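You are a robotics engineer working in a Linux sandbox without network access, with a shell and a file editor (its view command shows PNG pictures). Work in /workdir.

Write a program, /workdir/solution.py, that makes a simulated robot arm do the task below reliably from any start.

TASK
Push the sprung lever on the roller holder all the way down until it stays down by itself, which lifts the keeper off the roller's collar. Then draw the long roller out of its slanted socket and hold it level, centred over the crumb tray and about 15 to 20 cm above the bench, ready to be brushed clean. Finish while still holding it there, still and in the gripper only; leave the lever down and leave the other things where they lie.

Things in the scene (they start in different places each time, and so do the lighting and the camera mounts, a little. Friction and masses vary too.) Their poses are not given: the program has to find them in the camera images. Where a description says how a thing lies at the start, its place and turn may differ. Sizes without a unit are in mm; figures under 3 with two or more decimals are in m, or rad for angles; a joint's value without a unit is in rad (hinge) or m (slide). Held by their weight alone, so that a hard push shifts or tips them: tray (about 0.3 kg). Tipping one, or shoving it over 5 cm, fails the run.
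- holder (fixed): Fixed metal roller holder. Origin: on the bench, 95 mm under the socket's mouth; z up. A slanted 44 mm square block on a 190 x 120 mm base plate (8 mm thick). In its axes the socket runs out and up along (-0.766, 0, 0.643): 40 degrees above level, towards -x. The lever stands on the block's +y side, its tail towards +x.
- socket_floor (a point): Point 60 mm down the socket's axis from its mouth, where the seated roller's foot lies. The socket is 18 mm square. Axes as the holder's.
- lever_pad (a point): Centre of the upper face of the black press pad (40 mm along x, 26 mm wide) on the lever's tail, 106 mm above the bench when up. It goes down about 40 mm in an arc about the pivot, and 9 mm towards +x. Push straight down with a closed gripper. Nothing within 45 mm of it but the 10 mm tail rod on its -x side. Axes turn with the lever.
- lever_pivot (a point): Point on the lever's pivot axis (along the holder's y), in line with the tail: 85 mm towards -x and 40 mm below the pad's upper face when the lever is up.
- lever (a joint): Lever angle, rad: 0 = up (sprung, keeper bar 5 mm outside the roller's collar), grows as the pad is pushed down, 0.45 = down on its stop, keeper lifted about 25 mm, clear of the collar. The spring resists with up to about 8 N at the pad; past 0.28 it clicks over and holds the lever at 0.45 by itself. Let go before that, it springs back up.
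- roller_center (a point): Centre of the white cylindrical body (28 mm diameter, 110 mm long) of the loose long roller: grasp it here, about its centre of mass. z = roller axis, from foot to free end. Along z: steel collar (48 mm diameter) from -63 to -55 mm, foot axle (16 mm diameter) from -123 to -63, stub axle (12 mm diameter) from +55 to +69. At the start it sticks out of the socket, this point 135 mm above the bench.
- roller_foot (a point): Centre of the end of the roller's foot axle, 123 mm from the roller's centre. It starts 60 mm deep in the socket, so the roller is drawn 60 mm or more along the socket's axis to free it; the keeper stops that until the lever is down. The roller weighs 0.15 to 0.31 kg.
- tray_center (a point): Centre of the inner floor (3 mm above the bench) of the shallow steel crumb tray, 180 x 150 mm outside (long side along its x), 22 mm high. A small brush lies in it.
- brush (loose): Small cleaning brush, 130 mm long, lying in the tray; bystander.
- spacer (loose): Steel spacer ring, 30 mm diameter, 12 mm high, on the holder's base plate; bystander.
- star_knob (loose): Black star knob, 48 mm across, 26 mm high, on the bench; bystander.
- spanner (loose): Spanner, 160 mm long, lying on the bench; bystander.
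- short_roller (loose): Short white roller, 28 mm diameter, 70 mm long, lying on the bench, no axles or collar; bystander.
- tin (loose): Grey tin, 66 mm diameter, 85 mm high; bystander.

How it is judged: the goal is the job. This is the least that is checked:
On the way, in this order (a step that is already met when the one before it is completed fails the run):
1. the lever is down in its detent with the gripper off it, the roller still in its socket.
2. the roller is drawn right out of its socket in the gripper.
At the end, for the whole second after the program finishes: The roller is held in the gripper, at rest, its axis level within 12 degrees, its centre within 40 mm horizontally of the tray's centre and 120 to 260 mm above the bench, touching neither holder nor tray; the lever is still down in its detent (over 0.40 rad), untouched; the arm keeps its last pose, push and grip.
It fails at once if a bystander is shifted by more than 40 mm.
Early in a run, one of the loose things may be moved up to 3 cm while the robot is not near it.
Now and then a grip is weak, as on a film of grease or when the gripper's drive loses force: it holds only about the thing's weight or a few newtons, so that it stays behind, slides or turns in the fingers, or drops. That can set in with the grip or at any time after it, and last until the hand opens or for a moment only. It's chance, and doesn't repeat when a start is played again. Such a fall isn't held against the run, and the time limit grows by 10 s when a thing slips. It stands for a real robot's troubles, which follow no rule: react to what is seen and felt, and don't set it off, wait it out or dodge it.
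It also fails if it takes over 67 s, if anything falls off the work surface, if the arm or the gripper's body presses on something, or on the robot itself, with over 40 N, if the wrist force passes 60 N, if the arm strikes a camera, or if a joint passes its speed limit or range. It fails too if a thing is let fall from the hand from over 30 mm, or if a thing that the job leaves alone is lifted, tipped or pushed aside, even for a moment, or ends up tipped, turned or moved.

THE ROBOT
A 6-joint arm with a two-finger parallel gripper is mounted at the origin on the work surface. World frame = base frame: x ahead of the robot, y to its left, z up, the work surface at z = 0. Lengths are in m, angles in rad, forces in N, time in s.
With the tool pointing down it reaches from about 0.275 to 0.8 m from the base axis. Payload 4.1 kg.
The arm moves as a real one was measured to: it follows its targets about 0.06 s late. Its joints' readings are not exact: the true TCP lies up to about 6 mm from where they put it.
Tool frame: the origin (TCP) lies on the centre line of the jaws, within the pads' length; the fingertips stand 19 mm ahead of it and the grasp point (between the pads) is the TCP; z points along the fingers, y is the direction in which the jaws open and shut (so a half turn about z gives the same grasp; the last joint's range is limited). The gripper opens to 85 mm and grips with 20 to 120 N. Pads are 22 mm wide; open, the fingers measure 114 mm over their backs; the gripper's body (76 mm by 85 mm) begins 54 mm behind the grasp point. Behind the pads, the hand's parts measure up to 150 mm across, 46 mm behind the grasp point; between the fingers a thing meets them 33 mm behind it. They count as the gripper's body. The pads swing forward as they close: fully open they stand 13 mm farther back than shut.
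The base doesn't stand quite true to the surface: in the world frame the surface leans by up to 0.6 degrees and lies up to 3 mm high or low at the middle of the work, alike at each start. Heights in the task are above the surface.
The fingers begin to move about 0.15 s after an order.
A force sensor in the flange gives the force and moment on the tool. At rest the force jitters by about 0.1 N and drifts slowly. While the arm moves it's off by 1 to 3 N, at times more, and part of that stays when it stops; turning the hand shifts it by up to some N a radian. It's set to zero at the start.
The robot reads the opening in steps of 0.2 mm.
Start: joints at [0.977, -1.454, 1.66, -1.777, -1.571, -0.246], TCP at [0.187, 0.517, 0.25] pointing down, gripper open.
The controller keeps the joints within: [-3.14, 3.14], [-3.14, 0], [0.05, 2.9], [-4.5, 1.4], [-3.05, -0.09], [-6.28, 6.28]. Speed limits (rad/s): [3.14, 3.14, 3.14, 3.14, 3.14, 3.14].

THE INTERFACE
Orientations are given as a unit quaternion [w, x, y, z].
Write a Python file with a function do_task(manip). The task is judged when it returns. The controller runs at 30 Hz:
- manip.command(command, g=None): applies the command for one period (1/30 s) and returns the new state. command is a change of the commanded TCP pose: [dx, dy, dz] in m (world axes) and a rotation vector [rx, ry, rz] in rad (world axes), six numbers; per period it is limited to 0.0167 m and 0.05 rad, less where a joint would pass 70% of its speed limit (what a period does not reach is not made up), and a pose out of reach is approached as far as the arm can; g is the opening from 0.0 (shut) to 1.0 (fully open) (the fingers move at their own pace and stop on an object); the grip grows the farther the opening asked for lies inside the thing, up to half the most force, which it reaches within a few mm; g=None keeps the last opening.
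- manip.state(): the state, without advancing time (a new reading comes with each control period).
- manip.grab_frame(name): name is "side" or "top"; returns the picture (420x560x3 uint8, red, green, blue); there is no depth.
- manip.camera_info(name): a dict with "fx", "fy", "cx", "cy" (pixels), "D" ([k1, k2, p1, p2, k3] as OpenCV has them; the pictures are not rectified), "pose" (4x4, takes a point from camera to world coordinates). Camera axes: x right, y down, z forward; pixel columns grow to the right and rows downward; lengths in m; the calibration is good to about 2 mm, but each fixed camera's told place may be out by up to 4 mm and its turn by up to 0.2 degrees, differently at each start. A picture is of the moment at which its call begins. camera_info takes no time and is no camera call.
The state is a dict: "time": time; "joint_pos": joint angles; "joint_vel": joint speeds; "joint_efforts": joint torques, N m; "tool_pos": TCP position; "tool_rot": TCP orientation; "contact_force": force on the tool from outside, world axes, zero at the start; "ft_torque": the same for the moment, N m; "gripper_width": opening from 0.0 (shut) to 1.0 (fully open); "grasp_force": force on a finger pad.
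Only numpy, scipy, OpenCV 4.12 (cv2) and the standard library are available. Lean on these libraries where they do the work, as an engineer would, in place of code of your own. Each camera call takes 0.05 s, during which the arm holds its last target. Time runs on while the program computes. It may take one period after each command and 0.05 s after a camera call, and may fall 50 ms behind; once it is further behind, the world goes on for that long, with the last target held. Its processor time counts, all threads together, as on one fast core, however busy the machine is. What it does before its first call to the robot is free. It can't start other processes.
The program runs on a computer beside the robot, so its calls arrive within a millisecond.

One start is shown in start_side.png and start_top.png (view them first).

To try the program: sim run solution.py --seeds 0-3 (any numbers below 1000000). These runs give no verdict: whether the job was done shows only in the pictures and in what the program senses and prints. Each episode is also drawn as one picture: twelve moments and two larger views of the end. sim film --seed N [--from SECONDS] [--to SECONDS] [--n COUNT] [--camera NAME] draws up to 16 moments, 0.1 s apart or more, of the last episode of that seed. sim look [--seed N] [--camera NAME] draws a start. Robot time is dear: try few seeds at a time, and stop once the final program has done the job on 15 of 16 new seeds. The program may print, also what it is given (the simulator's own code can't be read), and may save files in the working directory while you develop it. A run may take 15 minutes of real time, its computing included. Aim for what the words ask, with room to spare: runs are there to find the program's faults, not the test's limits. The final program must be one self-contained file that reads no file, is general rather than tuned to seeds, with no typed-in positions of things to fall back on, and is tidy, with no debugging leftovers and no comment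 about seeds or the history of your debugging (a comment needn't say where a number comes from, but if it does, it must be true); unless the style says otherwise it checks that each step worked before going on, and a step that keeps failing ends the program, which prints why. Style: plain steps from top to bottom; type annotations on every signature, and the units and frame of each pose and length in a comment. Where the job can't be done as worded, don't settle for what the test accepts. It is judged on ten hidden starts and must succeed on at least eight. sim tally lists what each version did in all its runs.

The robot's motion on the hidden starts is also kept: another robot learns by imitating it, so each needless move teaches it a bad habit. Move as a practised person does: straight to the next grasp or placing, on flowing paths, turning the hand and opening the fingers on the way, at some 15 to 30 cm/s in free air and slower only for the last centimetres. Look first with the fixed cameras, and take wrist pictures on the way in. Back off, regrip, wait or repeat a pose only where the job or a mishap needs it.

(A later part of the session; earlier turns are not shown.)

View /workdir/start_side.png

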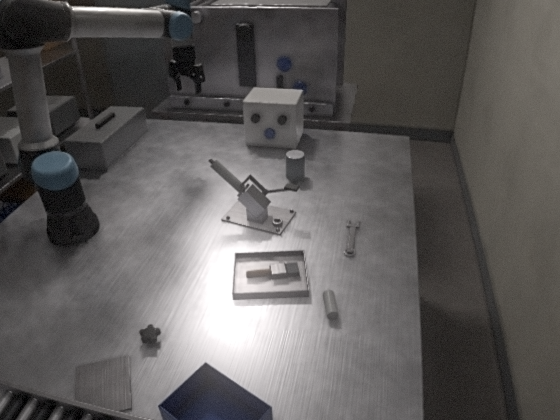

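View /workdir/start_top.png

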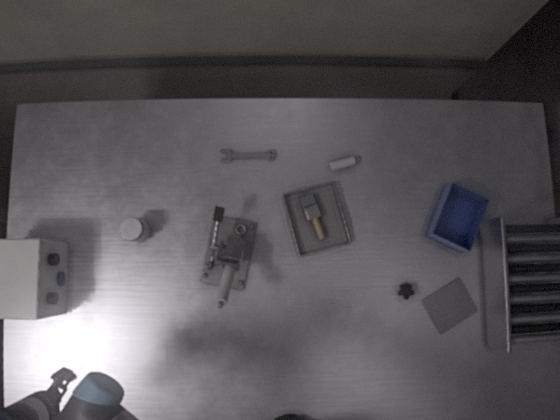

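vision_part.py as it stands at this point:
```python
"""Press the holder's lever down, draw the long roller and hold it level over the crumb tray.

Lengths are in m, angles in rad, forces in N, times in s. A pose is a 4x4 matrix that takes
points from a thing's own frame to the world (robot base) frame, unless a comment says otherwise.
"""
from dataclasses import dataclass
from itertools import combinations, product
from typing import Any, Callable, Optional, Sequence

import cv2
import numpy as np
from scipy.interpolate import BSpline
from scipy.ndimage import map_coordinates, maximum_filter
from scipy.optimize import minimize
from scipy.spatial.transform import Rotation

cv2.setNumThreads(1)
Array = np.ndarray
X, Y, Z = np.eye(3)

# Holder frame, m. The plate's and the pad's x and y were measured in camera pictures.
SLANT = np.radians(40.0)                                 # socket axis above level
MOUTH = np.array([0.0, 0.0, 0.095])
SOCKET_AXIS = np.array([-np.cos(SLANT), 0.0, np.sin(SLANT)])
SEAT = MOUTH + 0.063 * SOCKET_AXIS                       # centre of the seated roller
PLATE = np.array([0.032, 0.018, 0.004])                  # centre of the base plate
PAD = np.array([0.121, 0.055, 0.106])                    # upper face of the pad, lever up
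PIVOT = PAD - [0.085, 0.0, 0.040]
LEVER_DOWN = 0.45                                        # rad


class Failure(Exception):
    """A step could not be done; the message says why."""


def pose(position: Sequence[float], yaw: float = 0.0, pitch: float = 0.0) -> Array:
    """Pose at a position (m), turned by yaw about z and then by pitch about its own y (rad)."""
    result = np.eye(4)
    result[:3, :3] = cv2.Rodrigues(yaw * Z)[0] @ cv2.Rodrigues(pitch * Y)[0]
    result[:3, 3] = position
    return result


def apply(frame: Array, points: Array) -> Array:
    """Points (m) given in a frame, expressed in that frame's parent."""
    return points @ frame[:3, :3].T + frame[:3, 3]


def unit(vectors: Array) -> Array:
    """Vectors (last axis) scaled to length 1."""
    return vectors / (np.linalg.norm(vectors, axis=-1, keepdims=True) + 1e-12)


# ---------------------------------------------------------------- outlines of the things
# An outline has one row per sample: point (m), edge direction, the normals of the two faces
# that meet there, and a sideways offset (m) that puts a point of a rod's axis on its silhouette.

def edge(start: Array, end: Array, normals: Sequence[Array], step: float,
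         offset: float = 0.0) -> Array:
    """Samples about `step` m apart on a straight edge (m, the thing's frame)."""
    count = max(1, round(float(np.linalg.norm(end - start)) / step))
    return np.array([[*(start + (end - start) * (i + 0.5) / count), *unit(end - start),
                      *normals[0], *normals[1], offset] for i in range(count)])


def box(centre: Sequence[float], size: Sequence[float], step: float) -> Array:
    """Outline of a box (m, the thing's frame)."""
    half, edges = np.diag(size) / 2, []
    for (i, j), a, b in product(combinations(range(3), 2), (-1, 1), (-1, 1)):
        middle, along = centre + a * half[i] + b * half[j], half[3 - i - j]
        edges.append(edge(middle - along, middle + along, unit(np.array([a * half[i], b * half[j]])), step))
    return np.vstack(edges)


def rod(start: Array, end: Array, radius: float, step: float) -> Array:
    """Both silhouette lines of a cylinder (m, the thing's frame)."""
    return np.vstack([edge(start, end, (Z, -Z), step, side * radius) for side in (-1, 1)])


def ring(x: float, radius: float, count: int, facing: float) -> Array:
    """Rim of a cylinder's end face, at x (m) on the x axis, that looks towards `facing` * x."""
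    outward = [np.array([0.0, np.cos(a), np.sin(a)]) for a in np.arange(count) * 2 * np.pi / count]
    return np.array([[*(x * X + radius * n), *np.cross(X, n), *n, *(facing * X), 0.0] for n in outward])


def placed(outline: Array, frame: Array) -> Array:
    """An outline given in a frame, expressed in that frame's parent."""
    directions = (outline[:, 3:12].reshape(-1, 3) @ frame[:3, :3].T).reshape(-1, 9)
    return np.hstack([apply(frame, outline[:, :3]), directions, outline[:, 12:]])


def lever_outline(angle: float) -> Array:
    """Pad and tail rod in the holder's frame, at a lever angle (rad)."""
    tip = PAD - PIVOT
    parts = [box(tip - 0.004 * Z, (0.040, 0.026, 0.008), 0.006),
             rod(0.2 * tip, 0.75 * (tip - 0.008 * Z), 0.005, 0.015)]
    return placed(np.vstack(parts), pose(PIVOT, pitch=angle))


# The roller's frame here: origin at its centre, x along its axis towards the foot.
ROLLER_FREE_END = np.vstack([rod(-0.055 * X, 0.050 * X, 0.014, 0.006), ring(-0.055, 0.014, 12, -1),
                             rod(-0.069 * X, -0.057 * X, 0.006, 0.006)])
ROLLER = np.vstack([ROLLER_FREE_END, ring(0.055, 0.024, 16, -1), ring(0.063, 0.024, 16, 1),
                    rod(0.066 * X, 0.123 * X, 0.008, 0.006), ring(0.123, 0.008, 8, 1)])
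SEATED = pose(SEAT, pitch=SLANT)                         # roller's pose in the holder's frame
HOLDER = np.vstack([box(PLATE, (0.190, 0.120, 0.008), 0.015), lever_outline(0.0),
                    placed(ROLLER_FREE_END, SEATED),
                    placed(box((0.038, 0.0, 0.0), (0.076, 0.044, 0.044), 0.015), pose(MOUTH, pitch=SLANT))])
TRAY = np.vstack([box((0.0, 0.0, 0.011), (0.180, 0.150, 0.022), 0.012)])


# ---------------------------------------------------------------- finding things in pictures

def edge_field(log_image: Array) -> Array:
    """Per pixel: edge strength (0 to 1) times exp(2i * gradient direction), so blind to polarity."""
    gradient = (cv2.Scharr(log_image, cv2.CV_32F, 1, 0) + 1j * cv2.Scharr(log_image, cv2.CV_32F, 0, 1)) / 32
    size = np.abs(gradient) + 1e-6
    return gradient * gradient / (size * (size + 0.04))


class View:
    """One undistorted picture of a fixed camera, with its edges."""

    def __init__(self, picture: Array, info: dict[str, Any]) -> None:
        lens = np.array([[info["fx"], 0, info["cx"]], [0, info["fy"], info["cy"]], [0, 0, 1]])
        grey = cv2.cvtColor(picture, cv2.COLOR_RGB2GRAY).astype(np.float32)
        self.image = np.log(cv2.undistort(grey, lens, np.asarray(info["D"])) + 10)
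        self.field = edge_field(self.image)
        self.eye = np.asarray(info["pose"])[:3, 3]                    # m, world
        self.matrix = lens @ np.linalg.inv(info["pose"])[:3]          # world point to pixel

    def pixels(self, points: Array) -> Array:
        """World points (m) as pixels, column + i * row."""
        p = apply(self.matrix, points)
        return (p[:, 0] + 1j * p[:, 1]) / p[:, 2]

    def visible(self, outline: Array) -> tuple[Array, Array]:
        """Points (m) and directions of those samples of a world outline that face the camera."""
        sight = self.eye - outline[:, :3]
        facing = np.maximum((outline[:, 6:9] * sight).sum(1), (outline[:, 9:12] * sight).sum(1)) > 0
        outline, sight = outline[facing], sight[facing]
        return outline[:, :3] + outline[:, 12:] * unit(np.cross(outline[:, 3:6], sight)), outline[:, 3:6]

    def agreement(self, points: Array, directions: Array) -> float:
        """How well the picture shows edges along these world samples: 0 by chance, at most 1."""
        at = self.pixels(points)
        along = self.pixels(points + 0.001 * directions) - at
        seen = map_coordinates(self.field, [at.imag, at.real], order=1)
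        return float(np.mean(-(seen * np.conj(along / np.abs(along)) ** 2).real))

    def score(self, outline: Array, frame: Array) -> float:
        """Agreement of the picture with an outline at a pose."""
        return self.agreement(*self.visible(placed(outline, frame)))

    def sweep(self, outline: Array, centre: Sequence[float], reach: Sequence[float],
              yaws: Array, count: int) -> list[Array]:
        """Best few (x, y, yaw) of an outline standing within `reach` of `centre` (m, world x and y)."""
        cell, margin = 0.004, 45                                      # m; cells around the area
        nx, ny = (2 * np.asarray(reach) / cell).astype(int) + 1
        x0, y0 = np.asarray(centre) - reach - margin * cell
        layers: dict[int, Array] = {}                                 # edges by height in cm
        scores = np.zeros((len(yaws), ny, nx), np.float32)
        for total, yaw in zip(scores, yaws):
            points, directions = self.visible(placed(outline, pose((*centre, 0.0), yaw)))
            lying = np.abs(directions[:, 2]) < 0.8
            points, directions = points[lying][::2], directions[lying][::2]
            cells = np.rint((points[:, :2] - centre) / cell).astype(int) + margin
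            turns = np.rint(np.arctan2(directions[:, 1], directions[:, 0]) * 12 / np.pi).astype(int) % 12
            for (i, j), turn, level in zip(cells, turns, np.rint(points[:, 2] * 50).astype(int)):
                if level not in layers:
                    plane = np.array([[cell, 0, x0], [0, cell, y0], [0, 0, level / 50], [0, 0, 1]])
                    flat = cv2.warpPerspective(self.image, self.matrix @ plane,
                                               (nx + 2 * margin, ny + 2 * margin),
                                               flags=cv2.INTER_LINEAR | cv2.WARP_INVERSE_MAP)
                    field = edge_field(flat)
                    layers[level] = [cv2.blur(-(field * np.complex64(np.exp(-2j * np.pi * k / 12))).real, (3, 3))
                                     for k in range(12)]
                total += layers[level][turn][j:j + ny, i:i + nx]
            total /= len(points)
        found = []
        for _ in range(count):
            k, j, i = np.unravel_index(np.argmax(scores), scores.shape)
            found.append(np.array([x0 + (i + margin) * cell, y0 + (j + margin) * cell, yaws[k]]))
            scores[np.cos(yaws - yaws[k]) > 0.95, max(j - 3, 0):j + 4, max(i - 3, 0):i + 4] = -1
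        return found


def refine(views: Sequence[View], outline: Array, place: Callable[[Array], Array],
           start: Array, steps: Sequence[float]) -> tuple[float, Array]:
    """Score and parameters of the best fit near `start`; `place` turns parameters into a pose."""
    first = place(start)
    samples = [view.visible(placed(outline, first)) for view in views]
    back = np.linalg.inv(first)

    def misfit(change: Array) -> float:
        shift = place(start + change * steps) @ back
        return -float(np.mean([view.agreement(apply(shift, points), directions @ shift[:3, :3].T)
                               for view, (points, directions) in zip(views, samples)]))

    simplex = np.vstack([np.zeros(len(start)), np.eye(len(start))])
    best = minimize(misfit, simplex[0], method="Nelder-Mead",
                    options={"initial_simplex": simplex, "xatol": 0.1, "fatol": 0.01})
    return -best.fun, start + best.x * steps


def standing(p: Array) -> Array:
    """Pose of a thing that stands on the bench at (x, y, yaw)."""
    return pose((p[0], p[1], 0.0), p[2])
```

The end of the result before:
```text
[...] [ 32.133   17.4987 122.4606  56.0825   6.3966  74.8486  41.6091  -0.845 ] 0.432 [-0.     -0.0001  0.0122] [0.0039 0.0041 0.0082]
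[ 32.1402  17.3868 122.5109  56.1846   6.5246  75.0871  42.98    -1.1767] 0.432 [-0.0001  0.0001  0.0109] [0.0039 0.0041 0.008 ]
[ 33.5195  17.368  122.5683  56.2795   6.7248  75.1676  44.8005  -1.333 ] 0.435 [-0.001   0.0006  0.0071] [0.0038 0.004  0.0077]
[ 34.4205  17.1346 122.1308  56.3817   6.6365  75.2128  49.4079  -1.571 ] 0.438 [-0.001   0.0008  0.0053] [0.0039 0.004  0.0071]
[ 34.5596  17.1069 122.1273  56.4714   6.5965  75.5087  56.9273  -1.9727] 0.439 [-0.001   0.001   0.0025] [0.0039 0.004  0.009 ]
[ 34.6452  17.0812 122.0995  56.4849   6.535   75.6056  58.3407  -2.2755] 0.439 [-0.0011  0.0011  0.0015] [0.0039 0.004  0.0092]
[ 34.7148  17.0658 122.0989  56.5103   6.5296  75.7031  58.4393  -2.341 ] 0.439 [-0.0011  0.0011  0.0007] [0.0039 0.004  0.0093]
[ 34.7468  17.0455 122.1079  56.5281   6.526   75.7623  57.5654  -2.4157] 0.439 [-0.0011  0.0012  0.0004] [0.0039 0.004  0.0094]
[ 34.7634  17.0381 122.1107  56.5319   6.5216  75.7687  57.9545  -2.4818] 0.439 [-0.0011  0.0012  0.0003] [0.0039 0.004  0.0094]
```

```bash
cd /workdir; python3 - <<'E'
s=open('vision_part.py').read()
s=s.replace("""SEAT = MOUTH + 0.063 * SOCKET_AXIS                       # centre of the seated roller
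PLATE = np.array([0.032, 0.018, 0.004]) ""","""SAG = 0.002 / 0.060                                      # rad: the axle's play over the socket's depth
PLATE = np.array([0.035, 0.017, 0.004]) """).replace("0.121, 0.055, 0.106","0.122, 0.056, 0.106")
s=s.replace("box(tip - 0.004 * Z, (0.040, 0.026, 0.008), 0.006)","box(tip - 0.003 * Z, (0.040, 0.026, 0.006), 0.006)")
s=s.replace("SEATED = pose(SEAT, pitch=SLANT)                         # roller's pose in the holder's frame",
"# The seated roller in the holder's frame: it sags about the middle of the socket.\nSEATED = pose(MOUTH - 0.030 * SOCKET_AXIS, pitch=SLANT - SAG) @ pose(-0.093 * X)")
s=s.replace("TRAY = np.vstack([box((0.0, 0.0, 0.011), (0.180, 0.150, 0.022), 0.012)])","TRAY = box((0.0, 0.0, 0.011), (0.180, 0.150, 0.022), 0.012)")
s=s.replace('''    def sweep(''','''    def scan(self, outline: Array, frame: Array, shifts: Array) -> Array:
        """Agreement with an outline at a pose, for each of many small world shifts (m) of it."""
        points, directions = self.visible(placed(outline, frame))
        at = self.pixels(points)
        along = self.pixels(points + 0.001 * directions) - at
        moved = at + (self.pixels(frame[:3, 3] + shifts) - self.pixels(frame[None, :3, 3]))[:, None]
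        seen = cv2.remap(self.field.view(np.float32).reshape(*self.field.shape, 2), moved.real.astype(np.float32),
                         moved.imag.astype(np.float32), cv2.INTER_LINEAR).view(np.complex64)[..., 0]
        return -(seen * np.conj(along / np.abs(along)) ** 2).real.mean(1)

    def sweep(''')
s+='''

def grid(*offsets: Array) -> Array:
    """All sums of one row from each list of offsets (m)."""
    return np.array([sum(rows) for rows in product(*offsets)]) if len(offsets) == 1 else \\
        (offsets[0][:, None] + grid(*offsets[1:])).reshape(-1, 3)


def span(direction: Array, low: float, high: float, step: float) -> Array:
    """Offsets from `low` to `high` (m) along a direction."""
    return np.arange(low, high + step / 2, step)[:, None] * direction


def find_holder(top: View, side: View) -> Array:
    """Pose of the holder. Each camera has its own error, so each is fitted alone and then weighed."""
    guesses = top.sweep(HOLDER, *WORK_AREA, np.radians(np.arange(-180, 180, 5)), 3)
    top_score, above = max((refine([top], HOLDER, standing, p, (0.003, 0.003, 0.03)) for p in guesses),
                           key=lambda fit: fit[0])
    shifts = grid(span(X, -0.016, 0.016, 0.002), span(Y, -0.024, 0.024, 0.003))
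    shift = shifts[np.argmax(side.scan(HOLDER, standing(above), shifts))]
    side_score, aside = refine([side], HOLDER, standing, above + shift, (0.002, 0.002, 0.02))
    if min(top_score, side_score) < 0.2:
        raise Failure("the holder was not found in both pictures")
    weights = [np.eye(2) - np.outer(sight[:2], sight[:2])
               for sight in (unit(view.eye - standing(above)[:3, 3]) for view in (top, side))]
    place = np.linalg.solve(sum(weights), weights[0] @ above[:2] + weights[1] @ aside[:2])
    return standing(np.array([*place, (above[2] + aside[2]) / 2]))


def fit_tray(views: Sequence[View], near: Array, reach: float) -> tuple[float, Array]:
    """Score and (x, y, yaw) of the tray within `reach` (m) of a guess."""
    shifts = grid(span(X, -reach, reach, 0.003), span(Y, -reach, reach, 0.003))
    scores = sum(view.scan(TRAY, standing(near), shifts) for view in views)
    return refine(views, TRAY, standing, near + shifts[np.argmax(scores)], (0.002, 0.002, 0.03))


def find_tray(top: View, side: View) -> Array:
    """(x, y, yaw) of the tray, world frame."""
    guesses = top.sweep(TRAY, *WORK_AREA, np.radians(np.arange(-90, 90, 5)), 4)
    score, tray = max((fit_tray([top, side], p, 0.015) for p in guesses), key=lambda fit: fit[0])
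    if score < 0.25:
        raise Failure("the tray was not found")
    return tray


def find_in_hand(side: View, hand: Array) -> tuple[float, Array]:
    """Score and pose of the roller in the hand's frame; it can slide and turn between the pads."""
    best, start = -1.0, np.zeros(3)
    for pitch in np.radians(np.arange(-60, 61, 3)):
        turned = pose((0, 0, 0), pitch=pitch)
        shifts = grid(span(turned[:3, 0], -0.05, 0.07, 0.002), span(turned[:3, 2], -0.024, 0.018, 0.002))
        scores = side.scan(ROLLER, hand @ turned, shifts @ hand[:3, :3].T)
        if scores.max() > best:
            best, start = scores.max(), np.array([*shifts[np.argmax(scores)][::2], pitch])
    score, p = refine([side], ROLLER, lambda q: hand @ pose((q[0], 0, q[1]), pitch=q[2]), start, (0.002, 0.002, 0.02))
    return score, pose((p[0], 0, p[1]), pitch=p[2])
'''
s=s.replace("""

class Failure""","""
WORK_AREA = ((0.55, 0.0), (0.26, 0.44))                  # centre and half size searched, world x and y


class Failure""")
open('vision_part.py','w').write(s)
E
cat > motion_part.py <<'E'


# ---------------------------------------------------------------- moving the arm
PERIOD = 1 / 30
STROKE = 0.085                                           # jaw opening at g = 1
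FINGERTIP = 0.019                                        # fingertips ahead of the TCP
FLIP = np.diag([1.0, -1.0, -1.0])


class Arm:
    """The robot. Its `hand` frame is the tool frame turned over: z runs back along the fingers."""

    def __init__(self, manip: Any) -> None:
        self.manip = manip
        self.state = manip.state()
        self.target = self.hand()                        # commanded pose of the hand
        self.speed = 0.0                                 # m/s at the end of the last glide

    def hand(self) -> Array:
        """Measured pose of the hand."""
        result = pose(self.state["tool_pos"])
        result[:3, :3] = Rotation.from_quat(self.state["tool_rot"], scalar_first=True).as_matrix() @ FLIP
        return result

    def force(self) -> Array:
        """Force on the tool (N, world axes)."""
        return np.asarray(self.state["contact_force"])

    def gap(self) -> float:
        """Opening of the jaws (m)."""
        return self.state["gripper_width"] * STROKE

    def look(self, camera: str) -> View:
        """A new picture of the "top" or the "side" camera."""
        return View(self.manip.grab_frame(camera), self.manip.camera_info(camera))

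    def step(self, target: Array, gap: Optional[float] = None) -> None:
        """Command a hand pose, and a jaw opening (m), for one period."""
        turn = Rotation.from_matrix(target[:3, :3] @ self.target[:3, :3].T).as_rotvec()
        self.state = self.manip.command([*(target[:3, 3] - self.target[:3, 3]), *turn],
                                        None if gap is None else gap / STROKE)
        self.target = target

    def nudge(self, shift: Array, gap: Optional[float] = None) -> None:
        """Shift the hand (m, world axes) within one period."""
        self.step(pose(shift) @ self.target, gap)

    def rest(self, seconds: float, gap: Optional[float] = None) -> None:
        """Keep still."""
        for _ in range(round(seconds / PERIOD)):
            self.step(self.target, gap)

    def glide(self, via: Sequence[Array], goal: Array, speed: float = 0.28, arrive: float = 0.0,
              turning: tuple[float, float] = (0.0, 0.85), jaws: tuple[float, Optional[float]] = (0.0, None),
              halt: Optional[Callable[[], bool]] = None) -> bool:
        """Move on a smooth curve that rounds the `via` points (m, world) to a hand pose.

        The hand turns between the shares `turning` of the way and arrives at `arrive` m/s. `jaws` is the
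        share of the way at which to order an opening (m). Returns False if `halt` stopped the move.
        """
        start = self.target
        corners = np.array([start[:3, 3], *via, goal[:3, 3]])
        degree = min(3, len(corners) - 1)
        knots = np.r_[np.zeros(degree), np.linspace(0, 1, len(corners) - degree + 1), np.ones(degree)]
        path = BSpline(knots, corners, degree)(np.linspace(0, 1, 200))
        way = np.r_[0, np.cumsum(np.linalg.norm(np.diff(path, axis=0), axis=1) + 1e-6)]
        turn = Rotation.from_matrix(goal[:3, :3] @ start[:3, :3].T).as_rotvec()
        turn_time = 1.5 * np.linalg.norm(turn) / 1.2 / (turning[1] - turning[0])   # at most 1.2 rad/s
        speed = min(speed, way[-1] / max(turn_time, PERIOD))
        done, now, acceleration = 0.0, self.speed, 0.6                            # m, m/s, m/s^2
        while done < way[-1]:
            now = min(speed, now + acceleration * PERIOD,
                      np.sqrt(arrive ** 2 + 1.6 * acceleration * (way[-1] - done)))
            done = min(way[-1], done + now * PERIOD)
            share = np.clip((done / way[-1] - turning[0]) / (turning[1] - turning[0]), 0, 1)
            target = pose([np.interp(done, way, axis) for axis in path.T])
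            target[:3, :3] = cv2.Rodrigues(turn * share ** 2 * (3 - 2 * share))[0] @ start[:3, :3]
            self.step(target, jaws[1] if done >= jaws[0] * way[-1] else None)
            if halt is not None and halt():
                self.speed = 0.0
                return False
        self.speed = arrive
        return True
E
cat > exp_part.py <<'E'


def do_task(manip):
    arm=Arm(manip); top,side=arm.look("top"),arm.look("side")
    holder=find_holder(top,side); tray=find_tray(top,side)
    print(holder[:3,3],tray,manip.state()['time'])
    press=holder@pose(PAD+[.007,0,FINGERTIP+.014]); p=press[:3,3]
    s=arm.target[:3,3]
    arm.glide([np.r_[(s[:2]+2*p[:2])/3,.26],p+.10*Z],press,arrive=.05,jaws=(0.2,0.0))
    f0=arm.force()
    while arm.target[2,3]>.065:
        arm.nudge(-Z*PERIOD*(.05 if arm.target[2,3]>.098 else .015))
        if arm.force()[2]-f0[2]>13: break
    arm.speed=0
    grasp=holder@SEATED
    arm.glide([apply(holder,np.array(q)) for q in([.129,.056,.19],[.09,.02,.24])]+[apply(grasp,.11*Z),apply(grasp,.05*Z)],grasp,turning=(.15,.8),jaws=(.25,.07))
    arm.rest(.1);f0=arm.force(); y=grasp[:3,1]
    for i in range(45):
        f=(arm.force()-f0)@y
        arm.nudge(y*np.clip(np.sign(f)*max(abs(f)-1,0)*.00005,-.001,.001),max(0.018,.07-i*.003 if i<8 else .046-(i-8)*.001))
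    ax=holder[:3,:3]@SOCKET_AXIS
    for i in range(40):
        f=arm.force()-f0; f=f-ax*(f@ax); n=np.linalg.norm(f)
        arm.nudge(ax*.085*(1-np.cos(2*np.pi*(i+.5)/40))/40+unit(f)*min(max(n-3,0)*.00003,.001))
    arm.rest(.1)
    sc,h=find_in_hand(arm.look("side"),arm.hand());print(sc,h[:3,3],np.degrees(np.arcsin(h[0,2])))
    print(fit_tray([arm.look("top"),arm.look("side")],tray,.036))
    yaw=np.arctan2(holder[1,0],holder[0,0]); goal=pose((*tray[:2],.175),yaw)
    s=arm.target[:3,3]
    arm.glide([s+.035*Z+.3*(goal[:3,3]-s),goal[:3,3]+.035*Z+.25*(s-goal[:3,3])],goal,speed=.22)
    arm.rest(.2)
    sc,h=find_in_hand(arm.look("side"),arm.hand());print(sc,h[:3,3],np.degrees(np.arcsin(h[0,2])));arm.look("top")
E
cat > log_part.py <<'E'


_task=do_task
def do_task(manip):
    import pickle,time,os
    L=[];F=[]
    class M:
        def command(s,c,g=None):
            st=manip.command(c,g);L.append((c,g,st));return st
        def state(s): return manip.state()
        def camera_info(s,n): return manip.camera_info(n)
        def grab_frame(s,n):
            st=manip.state();im=manip.grab_frame(n);F.append((n,im,manip.camera_info(n),st));return im
    try: _task(M())
    finally:
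        k=f"{manip.camera_info('top')['pose'][0,3]*1e6:.0f}";print('log',k)
        pickle.dump((L,F),open(f'/workdir/logs/{k}.pk','wb'))
E
mkdir -p logs; cat vision_part.py motion_part.py exp_part.py log_part.py > dev.py; sim run dev.py --seeds 0-1
```

```text
seed 0: ran (12.44 s, 0.16 s of it while the program computed)
  peaks (forces smoothed over 0.04 s; joint_speed as a share of its limit): {'wrist_N': 16.03, 'joint_speed': 0.55}
  printed:
    [0.4893513  0.11302039 0.        ] [ 0.49193441 -0.0968624  -0.02587295] 0.2583
    0.4918514759147121 [-0.00160142  0.         -0.00081586] 0.12130939334089307
    (np.float64(0.5474174400447999), array([ 0.49291126, -0.09702044, -0.01897836]))
    0.3595552085143499 [-0.00505439  0.          0.00056616] 2.0260481474476033
    log 470321
seed 1: ran (12.95 s, 0.17 s of it while the program computed)
  peaks (forces smoothed over 0.04 s; joint_speed as a share of its limit): {'wrist_N': 16.21, 'joint_speed': 0.48}
  printed:
    [ 0.4643012 -0.0710355  0.       ] [ 0.52233422  0.24564759 -0.03736325] 0.2667
    0.45221297943380523 [ 0.0027759   0.         -0.00172809] 0.5107056467634894
    (np.float64(0.5638952340256571), array([ 0.5226658 ,  0.24285468, -0.03495392]))
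    0.2563742944427836 [-0.04819226  0.          0.00606283] 13.288903295878356
    log 455216
seed 0 drawn, picture: /workdir/pics/film_18_0.png
seed 1 drawn, picture: /workdir/pics/film_18_1.png
2 run
```

View /workdir/pics/film_18_1.png

```bash
cd /workdir; cat > pl.py <<'E'
import pickle,sys,numpy as np
np.set_printoptions(precision=1,suppress=True,linewidth=200,floatmode='fixed')
L,F=pickle.load(open(f'logs/{sys.argv[1]}.pk','rb'))
a,b,n=float(sys.argv[2]),float(sys.argv[3]),int(sys.argv[4])
for c,g,s in L[::n]:
    if a<=s['time']<=b: print(f"{s['time']:.2f}",s['tool_pos']*1000,s['contact_force'],s['ft_torque']*100,f"g={-1 if g is None else g*85:.1f} w={s['gripper_width']*85:.1f} F={s['grasp_force']:.1f}")
E
python3 pl.py 455216 2.8 14 2
python3 - <<'E'
import pickle,cv2,numpy as np
r=[]
for k in ('470321','455216'):
    L,F=pickle.load(open(f'/workdir/logs/{k}.pk','rb'))
    r.append(np.hstack([cv2.resize(F[i][1][40:340,130:410,::-1],None,fx=1.7,fy=1.7,interpolation=cv2.INTER_CUBIC) for i in (2,3,5,6)]))
cv2.imwrite('/workdir/pics/z.png',np.vstack(r))
E
```

View /workdir/pics/z.png

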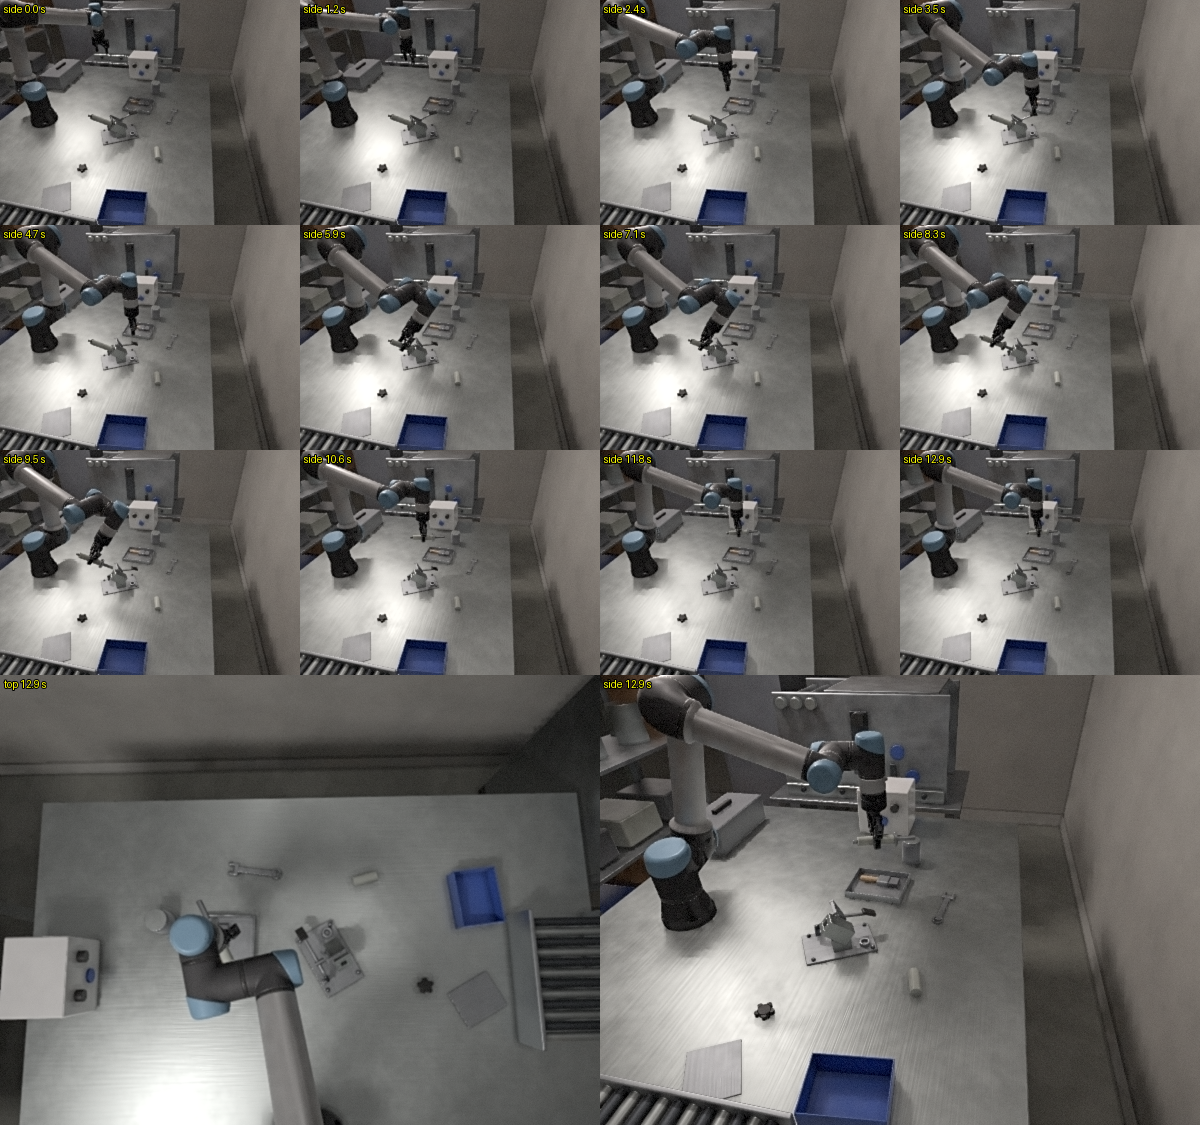

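```text
2.83 [548.4  42.2 155.6] [-2.4 -1.1 -0.1] [-5.8 -1.3 -0.7] g=0.0 w=0.0 F=0.0
2.90 [549.4  40.9 147.2] [-3.2 -0.6 -0.6] [-3.1 -0.2  0.4] g=0.0 w=0.0 F=0.0
2.97 [549.6  40.6 141.0] [-3.3 -0.8 -0.9] [-1.9 -1.4 -0.7] g=0.0 w=0.0 F=0.0
3.03 [549.7  40.6 137.7] [-2.3 -0.6  0.4] [-0.8  0.3 -0.9] g=-1.0 w=0.0 F=0.0
3.10 [549.8  40.6 134.6] [-3.2 -0.7  0.2] [-0.2  0.7 -1.1] g=-1.0 w=0.0 F=0.0
3.17 [549.8  40.6 131.4] [-3.0 -0.7  0.3] [1.3 1.7 0.7] g=-1.0 w=0.0 F=0.0
3.23 [549.8  40.6 128.0] [-2.4 -0.5 -0.3] [-1.6  1.9 -0.4] g=-1.0 w=0.0 F=0.0
3.30 [550.3  40.9 125.3] [ 0.6  4.4 10.0] [141.2 -96.0  -0.0] g=-1.0 w=-0.0 F=4.9
3.37 [550.9  41.2 122.5] [ 5.6  7.6 11.9] [ 220.6 -233.5   -0.5] g=-1.0 w=-0.0 F=6.0
3.43 [551.2  41.2 119.5] [ 7.0  6.3 11.2] [ 185.4 -260.8   -0.6] g=-1.0 w=-0.0 F=5.8
3.50 [551.2  41.1 116.1] [6.2 4.9 8.5] [ 144.2 -240.0    1.1] g=-1.0 w=-0.0 F=5.0
3.57 [550.9  41.0 112.6] [4.2 3.1 6.0] [ 103.3 -195.7    1.0] g=-1.0 w=-0.0 F=3.9
3.63 [550.7  40.9 108.9] [2.8 1.8 3.8] [  68.3 -140.4    1.2] g=-1.0 w=-0.0 F=2.7
3.70 [550.3  40.8 105.3] [-0.3  0.3  1.4] [ 31.9 -67.8  -0.4] g=-1.0 w=-0.0 F=1.3
3.77 [549.9  40.7 101.6] [-2.9 -0.1 -0.5] [-0.2  3.0  0.8] g=-1.0 w=-0.0 F=0.0
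3.83 [549.8  40.7  98.2] [-2.9 -0.5 -0.9] [-0.4  0.8 -0.7] g=-1.0 w=0.0 F=0.0
3.90 [549.7  40.6  96.4] [-3.3 -0.6  0.2] [-0.3  2.5 -0.7] g=-1.0 w=0.0 F=0.0
3.97 [549.8  40.6  95.5] [-2.8 -0.6  0.1] [ 0.4  1.4 -0.2] g=-1.0 w=0.0 F=0.0
4.03 [549.8  40.6  94.5] [-3.1 -0.6  0.1] [-0.3  0.8  1.3] g=-1.0 w=0.0 F=0.0
4.10 [549.8  40.7  93.5] [-3.1 -0.5 -0.2] [ 0.6  2.2 -0.8] g=-1.0 w=0.0 F=0.0
4.17 [549.8  40.6  92.5] [-3.1 -0.6  0.0] [0.0 1.0 0.9] g=-1.0 w=0.0 F=0.0
4.23 [549.8  40.6  91.6] [-4.6 -1.1  6.4] [-3.3 54.5 -2.6] g=-1.0 w=-0.0 F=2.6
4.30 [550.0  40.6  91.2] [-9.5 -0.0 16.4] [  7.5 187.5  -1.2] g=-1.0 w=-0.0 F=6.4
4.37 [549.8  40.6  92.2] [-2.9 -0.7 -0.5] [-2.0  3.0 -1.0] g=-1.0 w=-0.0 F=0.0
4.43 [549.6  40.7  95.8] [-2.8 -1.0 -0.9] [-0.9  2.1  0.3] g=-1.0 w=0.0 F=0.0
4.50 [549.5  40.5 102.5] [-2.6 -0.3 -0.3] [-0.1  2.4 -1.2] g=-1.0 w=0.0 F=0.0
4.57 [549.4  40.2 111.9] [-2.1 -0.6 -0.8] [ 0.9  0.2 -1.0] g=-1.0 w=0.0 F=0.0
4.63 [549.2  39.5 124.0] [-1.3 -0.3 -1.0] [2.3 2.0 1.2] g=-1.0 w=0.0 F=0.0
4.70 [548.7  38.1 138.7] [-2.2 -1.6 -1.7] [1.6 1.8 1.1] g=-1.0 w=0.0 F=0.0
4.77 [547.8  35.6 155.4] [-2.9 -0.9 -0.1] [2.4 4.9 0.1] g=-1.0 w=0.0 F=0.0
4.83 [546.4  31.8 172.5] [-2.9 -0.3  0.5] [6.2 1.1 0.5] g=70.0 w=0.0 F=0.0
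4.90 [544.2  26.1 188.9] [-2.8  0.3  0.5] [ 14.5 -11.1  -1.4] g=70.0 w=0.0 F=0.0
4.97 [540.9  18.0 204.0] [-2.4 -1.0  1.6] [ 20.9 -22.6  -1.4] g=70.0 w=5.8 F=0.0
5.03 [535.8   7.0 216.3] [-2.1 -0.1  2.7] [ 26.1 -34.2  -1.9] g=70.0 w=15.7 F=0.0
5.10 [528.4  -6.2 224.3] [-0.9  0.9  1.9] [ 24.2 -46.7   1.1] g=70.0 w=25.6 F=0.0
5.17 [518.9 -20.1 228.0] [-1.0 -0.4  2.5] [ 26.9 -54.4   2.1] g=70.0 w=35.5 F=0.0
5.23 [507.9 -33.4 227.2] [-0.3  1.6  1.5] [ 29.1 -60.7   4.2] g=70.0 w=45.4 F=0.0
5.30 [496.1 -45.1 222.3] [-1.0 -0.6  2.2] [ 36.7 -70.9   2.2] g=70.0 w=55.3 F=0.0
5.37 [484.5 -55.2 214.2] [-0.8 -0.0  1.2] [ 40.6 -78.3   2.6] g=70.0 w=65.1 F=0.0
5.43 [473.5 -63.7 203.8] [-0.0  0.2 -0.2] [ 45.7 -85.8   2.1] g=70.0 w=69.9 F=0.0
5.50 [463.0 -70.9 191.8] [-0.3 -0.0  0.7] [ 49.1 -92.0   2.0] g=70.0 w=69.9 F=0.0
5.57 [453.1 -76.9 179.2] [1.1 0.9 1.4] [ 46.6 -88.2   1.0] g=70.0 w=69.9 F=0.0
5.63 [444.4 -82.0 167.5] [-0.3  1.1  0.7] [ 48.3 -85.1  -0.3] g=70.0 w=69.9 F=0.0
5.70 [437.1 -86.1 157.4] [-1.3 -0.0 -0.1] [ 47.4 -86.8  -0.9] g=70.0 w=69.9 F=0.0
5.77 [431.2 -89.4 148.8] [-1.0  0.7  0.2] [ 49.8 -87.0  -0.1] g=70.0 w=69.9 F=0.0
5.83 [426.5 -92.0 142.1] [-0.7  0.5  0.5] [ 50.0 -87.6   1.7] g=70.0 w=69.9 F=0.0
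5.90 [423.0 -93.9 137.0] [-1.4  0.8  0.3] [ 49.5 -86.5   1.9] g=70.0 w=69.9 F=0.0
5.97 [420.9 -95.1 133.9] [-1.8  0.3  0.0] [ 48.8 -89.5   1.3] g=70.0 w=69.9 F=0.0
6.03 [420.3 -95.5 133.0] [-0.9  0.2  0.9] [ 52.1 -88.8   0.4] g=-1.0 w=69.9 F=0.0
6.10 [420.4 -95.5 133.1] [-0.7  0.6  1.1] [ 48.8 -86.7   1.5] g=70.0 w=69.9 F=0.0
6.17 [420.4 -95.5 133.1] [-0.8  0.3  0.8] [ 50.2 -88.1  -0.2] g=64.0 w=69.9 F=0.0
6.23 [420.4 -95.5 133.1] [-0.6  0.6  0.7] [ 48.7 -87.4   1.1] g=58.0 w=69.9 F=0.0
6.30 [420.4 -95.5 133.1] [-0.7  0.4  0.7] [ 49.9 -87.8   3.1] g=52.0 w=65.7 F=0.0
6.37 [420.4 -95.5 133.1] [-0.9  0.3  0.7] [ 50.0 -87.0  -0.2] g=46.0 w=59.7 F=0.0
6.43 [420.4 -95.5 133.1] [-0.6  0.8  1.0] [ 49.7 -87.1   0.2] g=44.0 w=53.7 F=0.0
6.50 [420.4 -95.5 133.1] [-0.8  0.5  0.9] [ 50.1 -89.7   0.3] g=42.0 w=47.7 F=0.0
6.57 [420.4 -95.5 133.1] [-0.7  0.7  0.8] [ 50.5 -86.6   0.3] g=40.0 w=44.3 F=0.0
6.63 [420.4 -95.5 133.1] [-0.8  0.7  0.8] [ 50.5 -85.6   0.6] g=38.0 w=42.3 F=0.0
6.70 [420.5 -95.5 133.1] [-0.8  0.5  0.8] [ 48.3 -88.8   0.9] g=36.0 w=40.4 F=0.0
6.77 [420.4 -95.5 133.1] [-0.7  0.5  1.0] [ 49.4 -86.2   1.2] g=34.0 w=38.3 F=0.0
6.83 [420.4 -95.5 133.1] [-0.8  0.5  0.8] [ 49.7 -89.4  -0.5] g=32.0 w=36.3 F=0.0
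6.90 [420.4 -95.5 133.1] [-0.9  0.6  0.9] [ 51.5 -87.5  -1.3] g=30.0 w=34.4 F=0.0
6.97 [420.4 -95.5 133.1] [-0.4  0.8  1.2] [ 52.9 -87.9  -0.9] g=28.0 w=32.3 F=0.0
7.03 [420.5 -95.5 133.1] [-0.4  1.3  0.8] [ 59.9 -88.7  -7.2] g=26.0 w=30.3 F=0.0
7.10 [420.5 -95.5 133.1] [-0.5 -0.1  1.4] [ 36.8 -86.1   5.5] g=24.0 w=28.4 F=0.2
7.17 [420.5 -95.5 133.1] [-0.0 -0.1  1.6] [ 33.6 -95.1   6.9] g=22.0 w=26.9 F=34.4
7.23 [420.5 -95.5 133.2] [0.1 0.0 1.9] [ 34.7 -91.9   7.0] g=20.0 w=26.3 F=58.7
7.30 [420.5 -95.5 133.2] [-0.0  0.1  1.7] [ 33.1 -93.0   6.5] g=18.0 w=26.3 F=58.7
7.37 [420.5 -95.5 133.2] [-0.0  0.1  1.9] [ 34.0 -92.9   7.8] g=18.0 w=26.3 F=58.7
7.43 [420.5 -95.6 133.2] [0.2 0.2 2.1] [ 33.7 -92.7   7.2] g=18.0 w=26.3 F=58.7
7.50 [420.5 -95.5 133.2] [0.0 0.2 2.0] [ 34.3 -94.5   7.1] g=18.0 w=26.3 F=58.7
7.57 [420.5 -95.5 133.2] [-0.1  0.1  1.9] [ 34.8 -93.1   9.8] g=18.0 w=26.3 F=58.7
7.63 [420.5 -95.5 133.2] [0.3 0.3 1.7] [ 37.3 -99.5   8.4] g=-1.0 w=26.3 F=58.7
7.70 [420.4 -95.6 133.2] [ 1.8  0.7 -0.0] [  63.7 -151.6    9.0] g=-1.0 w=26.3 F=58.7
7.77 [420.0 -95.8 133.6] [1.8 0.8 0.1] [  64.7 -152.1    6.2] g=-1.0 w=26.3 F=58.7
7.83 [418.9 -96.3 134.6] [ 0.9  1.1 -0.5] [  67.0 -145.6    6.3] g=-1.0 w=26.3 F=58.8
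7.90 [417.1 -97.3 136.3] [ 0.6  0.7 -1.2] [  66.8 -137.1    3.4] g=-1.0 w=26.3 F=58.8
7.97 [414.3 -98.8 138.7] [ 0.8  0.9 -1.3] [  68.6 -127.8    1.9] g=-1.0 w=26.3 F=58.8
8.03 [ 410.8 -100.7  142.1] [-0.6  1.3 -1.7] [  68.2 -121.8    1.6] g=-1.0 w=26.3 F=58.9
8.10 [ 406.4 -103.2  146.3] [-0.7  0.8 -1.4] [  69.2 -122.9    0.3] g=-1.0 w=26.3 F=58.9
8.17 [ 401.4 -106.0  151.1] [ 0.1  0.4 -1.9] [  66.6 -119.9    1.1] g=-1.0 w=26.3 F=58.9
8.23 [ 396.0 -109.0  156.4] [-0.7  1.3 -2.2] [  68.3 -117.9    0.2] g=-1.0 w=26.3 F=58.9
8.30 [ 390.3 -112.2  161.8] [-1.0  1.2 -0.9] [  64.6 -116.1   -0.7] g=-1.0 w=26.3 F=58.9
8.37 [ 384.8 -115.3  167.2] [-1.1  0.6 -0.8] [  64.1 -114.4   -0.5] g=-1.0 w=26.3 F=58.9
8.43 [ 379.5 -118.2  172.3] [-0.5  0.7 -1.5] [  61.0 -111.8    1.9] g=-1.0 w=26.3 F=58.9
8.50 [ 374.9 -120.8  176.8] [-0.5  0.5 -1.5] [  62.0 -110.3    1.5] g=-1.0 w=26.3 F=58.9
8.57 [ 371.0 -123.0  180.5] [-0.9  0.4 -1.6] [  60.8 -110.7    1.0] g=-1.0 w=26.3 F=58.9
8.63 [ 368.0 -124.6  183.4] [-1.0  0.8 -1.1] [  62.9 -110.5    1.3] g=-1.0 w=26.3 F=58.9
8.70 [ 365.8 -125.8  185.5] [-0.8  0.3 -1.5] [  60.8 -110.9    0.3] g=-1.0 w=26.3 F=58.9
8.77 [ 364.5 -126.6  186.8] [-0.4  0.5 -1.3] [  63.2 -111.5    0.9] g=-1.0 w=26.3 F=58.9
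8.83 [ 363.8 -127.0  187.4] [-0.8  0.5 -1.2] [  63.7 -114.1    1.1] g=-1.0 w=26.3 F=58.9
8.90 [ 363.6 -127.1  187.6] [-0.6  0.6 -1.2] [  63.9 -115.6   -0.9] g=-1.0 w=26.3 F=58.9
8.97 [ 363.5 -127.1  187.6] [-0.6  0.6 -1.4] [  62.5 -115.7    2.2] g=-1.0 w=26.3 F=58.9
9.18 [ 363.5 -127.0  187.6] [-0.6  0.2 -1.5] [  60.0 -114.9    3.3] g=-1.0 w=26.3 F=58.9
9.25 [ 364.0 -125.7  188.0] [-0.6 -0.1 -1.6] [  54.5 -114.0    5.8] g=-1.0 w=26.3 F=58.9
9.32 [ 365.6 -122.1  188.9] [-1.0 -0.3 -1.9] [  54.7 -114.2    4.8] g=-1.0 w=26.3 F=58.9
9.38 [ 368.2 -116.0  190.5] [-1.9 -0.7 -1.9] [  55.3 -113.2    6.5] g=-1.0 w=26.3 F=58.9
9.45 [ 371.8 -107.6  192.5] [-1.4  0.0 -1.8] [  54.3 -113.6    6.1] g=-1.0 w=26.3 F=58.9
9.52 [376.5 -96.7 194.9] [-1.4 -0.4 -1.7] [  52.8 -112.6    6.4] g=-1.0 w=26.3 F=58.9
9.58 [382.0 -83.8 197.3] [-2.5 -0.1 -0.5] [  2.7 -75.5  -4.1] g=-1.0 w=26.3 F=59.1
9.65 [387.5 -70.7 199.6] [-2.9 -3.2 -3.5] [ 19.5 -45.9  15.0] g=-1.0 w=26.3 F=59.5
9.72 [393.3 -57.0 201.4] [-0.8  0.1 -1.0] [  59.0 -101.4   -2.1] g=-1.0 w=26.3 F=59.8
9.78 [399.2 -43.6 203.1] [-0.9 -0.7 -0.4] [ 56.1 -98.0   0.6] g=-1.0 w=26.3 F=59.8
9.85 [404.9 -30.2 204.5] [-1.1 -0.3 -0.7] [ 52.3 -91.9   2.0] g=-1.0 w=26.3 F=59.8
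9.92 [410.6 -16.7 205.7] [-1.5  0.2 -1.6] [ 46.4 -84.8  -1.4] g=-1.0 w=26.3 F=59.8
9.98 [416.3  -3.3 206.5] [-1.2  0.5 -1.9] [ 42.9 -78.7   0.5] g=-1.0 w=26.3 F=59.8
10.05 [422.0  10.2 207.1] [-0.1  0.3 -0.3] [ 40.4 -72.8   1.0] g=-1.0 w=26.3 F=59.8
10.12 [427.8  23.7 207.5] [-1.4 -0.7 -0.7] [ 36.5 -61.8   2.0] g=-1.0 w=26.3 F=59.8
10.18 [433.5  37.2 207.7] [-1.9  0.3 -0.0] [ 30.3 -55.4  -1.1] g=-1.0 w=26.3 F=59.8
10.25 [439.3  50.6 207.6] [-1.7 -0.5 -0.6] [ 24.6 -48.0   2.0] g=-1.0 w=26.3 F=59.8
10.32 [445.0  64.1 207.3] [-1.3 -1.7 -1.3] [ 23.5 -38.4   1.2] g=-1.0 w=26.3 F=59.8
10.38 [450.7  77.6 206.8] [-1.9 -0.9 -1.4] [ 18.3 -30.3  -0.1] g=-1.0 w=26.3 F=59.8
10.45 [456.4  91.0 206.0] [-2.5 -0.6 -0.2] [ 15.8 -23.3   0.7] g=-1.0 w=26.3 F=59.8
10.52 [462.1 104.5 205.0] [-2.2 -2.1 -2.3] [ 11.5 -18.0  -1.4] g=-1.0 w=26.3 F=59.8
10.58 [467.9 117.9 203.7] [-2.4 -0.2 -2.2] [  8.7 -10.2   1.5] g=-1.0 w=26.3 F=59.8
10.65 [473.6 131.3 202.2] [-2.6 -1.1 -2.4] [ 4.5 -4.6  0.2] g=-1.0 w=26.3 F=59.8
10.72 [479.3 144.7 200.4] [-3.5 -1.5 -1.4] [ 1.9 -3.1 -0.4] g=-1.0 w=26.3 F=59.8
10.78 [484.9 158.0 198.3] [-2.7  0.7 -2.5] [0.2 3.3 0.3] g=-1.0 w=26.3 F=59.8
10.85 [490.6 171.3 196.0] [-4.1  0.1 -1.2] [-1.8  5.5 -2.3] g=-1.0 w=26.3 F=59.8
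10.92 [496.2 184.6 193.2] [-2.7 -0.4 -1.4] [-1.5  8.1 -0.1] g=-1.0 w=26.3 F=59.8
10.98 [501.8 197.8 190.2] [-2.8 -1.3 -1.3] [-1.7  4.3  0.6] g=-1.0 w=26.3 F=59.8
11.05 [507.3 210.6 186.7] [-3.5 -0.4 -1.2] [ 7.7  1.1 -2.0] g=-1.0 w=26.3 F=59.8
11.12 [512.0 221.7 183.4] [-2.3 -0.3 -2.0] [9.1 0.4 1.1] g=-1.0 w=26.3 F=59.8
11.18 [515.8 230.7 180.4] [-2.9  0.1 -2.0] [ 9.2 -0.2 -0.1] g=-1.0 w=26.3 F=59.8
11.25 [518.8 237.7 177.8] [-2.2  0.1 -2.1] [ 9.0  2.6 -1.8] g=-1.0 w=26.3 F=59.8
11.32 [520.8 242.6 175.9] [-2.6  1.0 -2.1] [ 9.5 -1.2  0.2] g=-1.0 w=26.3 F=59.8
11.38 [522.0 245.3 174.9] [-2.1  0.2 -2.2] [13.5 -2.0 -0.8] g=-1.0 w=26.3 F=59.8
11.45 [522.2 245.7 174.6] [-2.6 -0.9 -2.1] [ 2.6  3.8 -0.6] g=-1.0 w=26.3 F=59.8
11.52 [522.2 245.7 174.7] [-2.6 -1.1 -1.9] [-2.1  3.9 -1.2] g=-1.0 w=26.3 F=59.8
```

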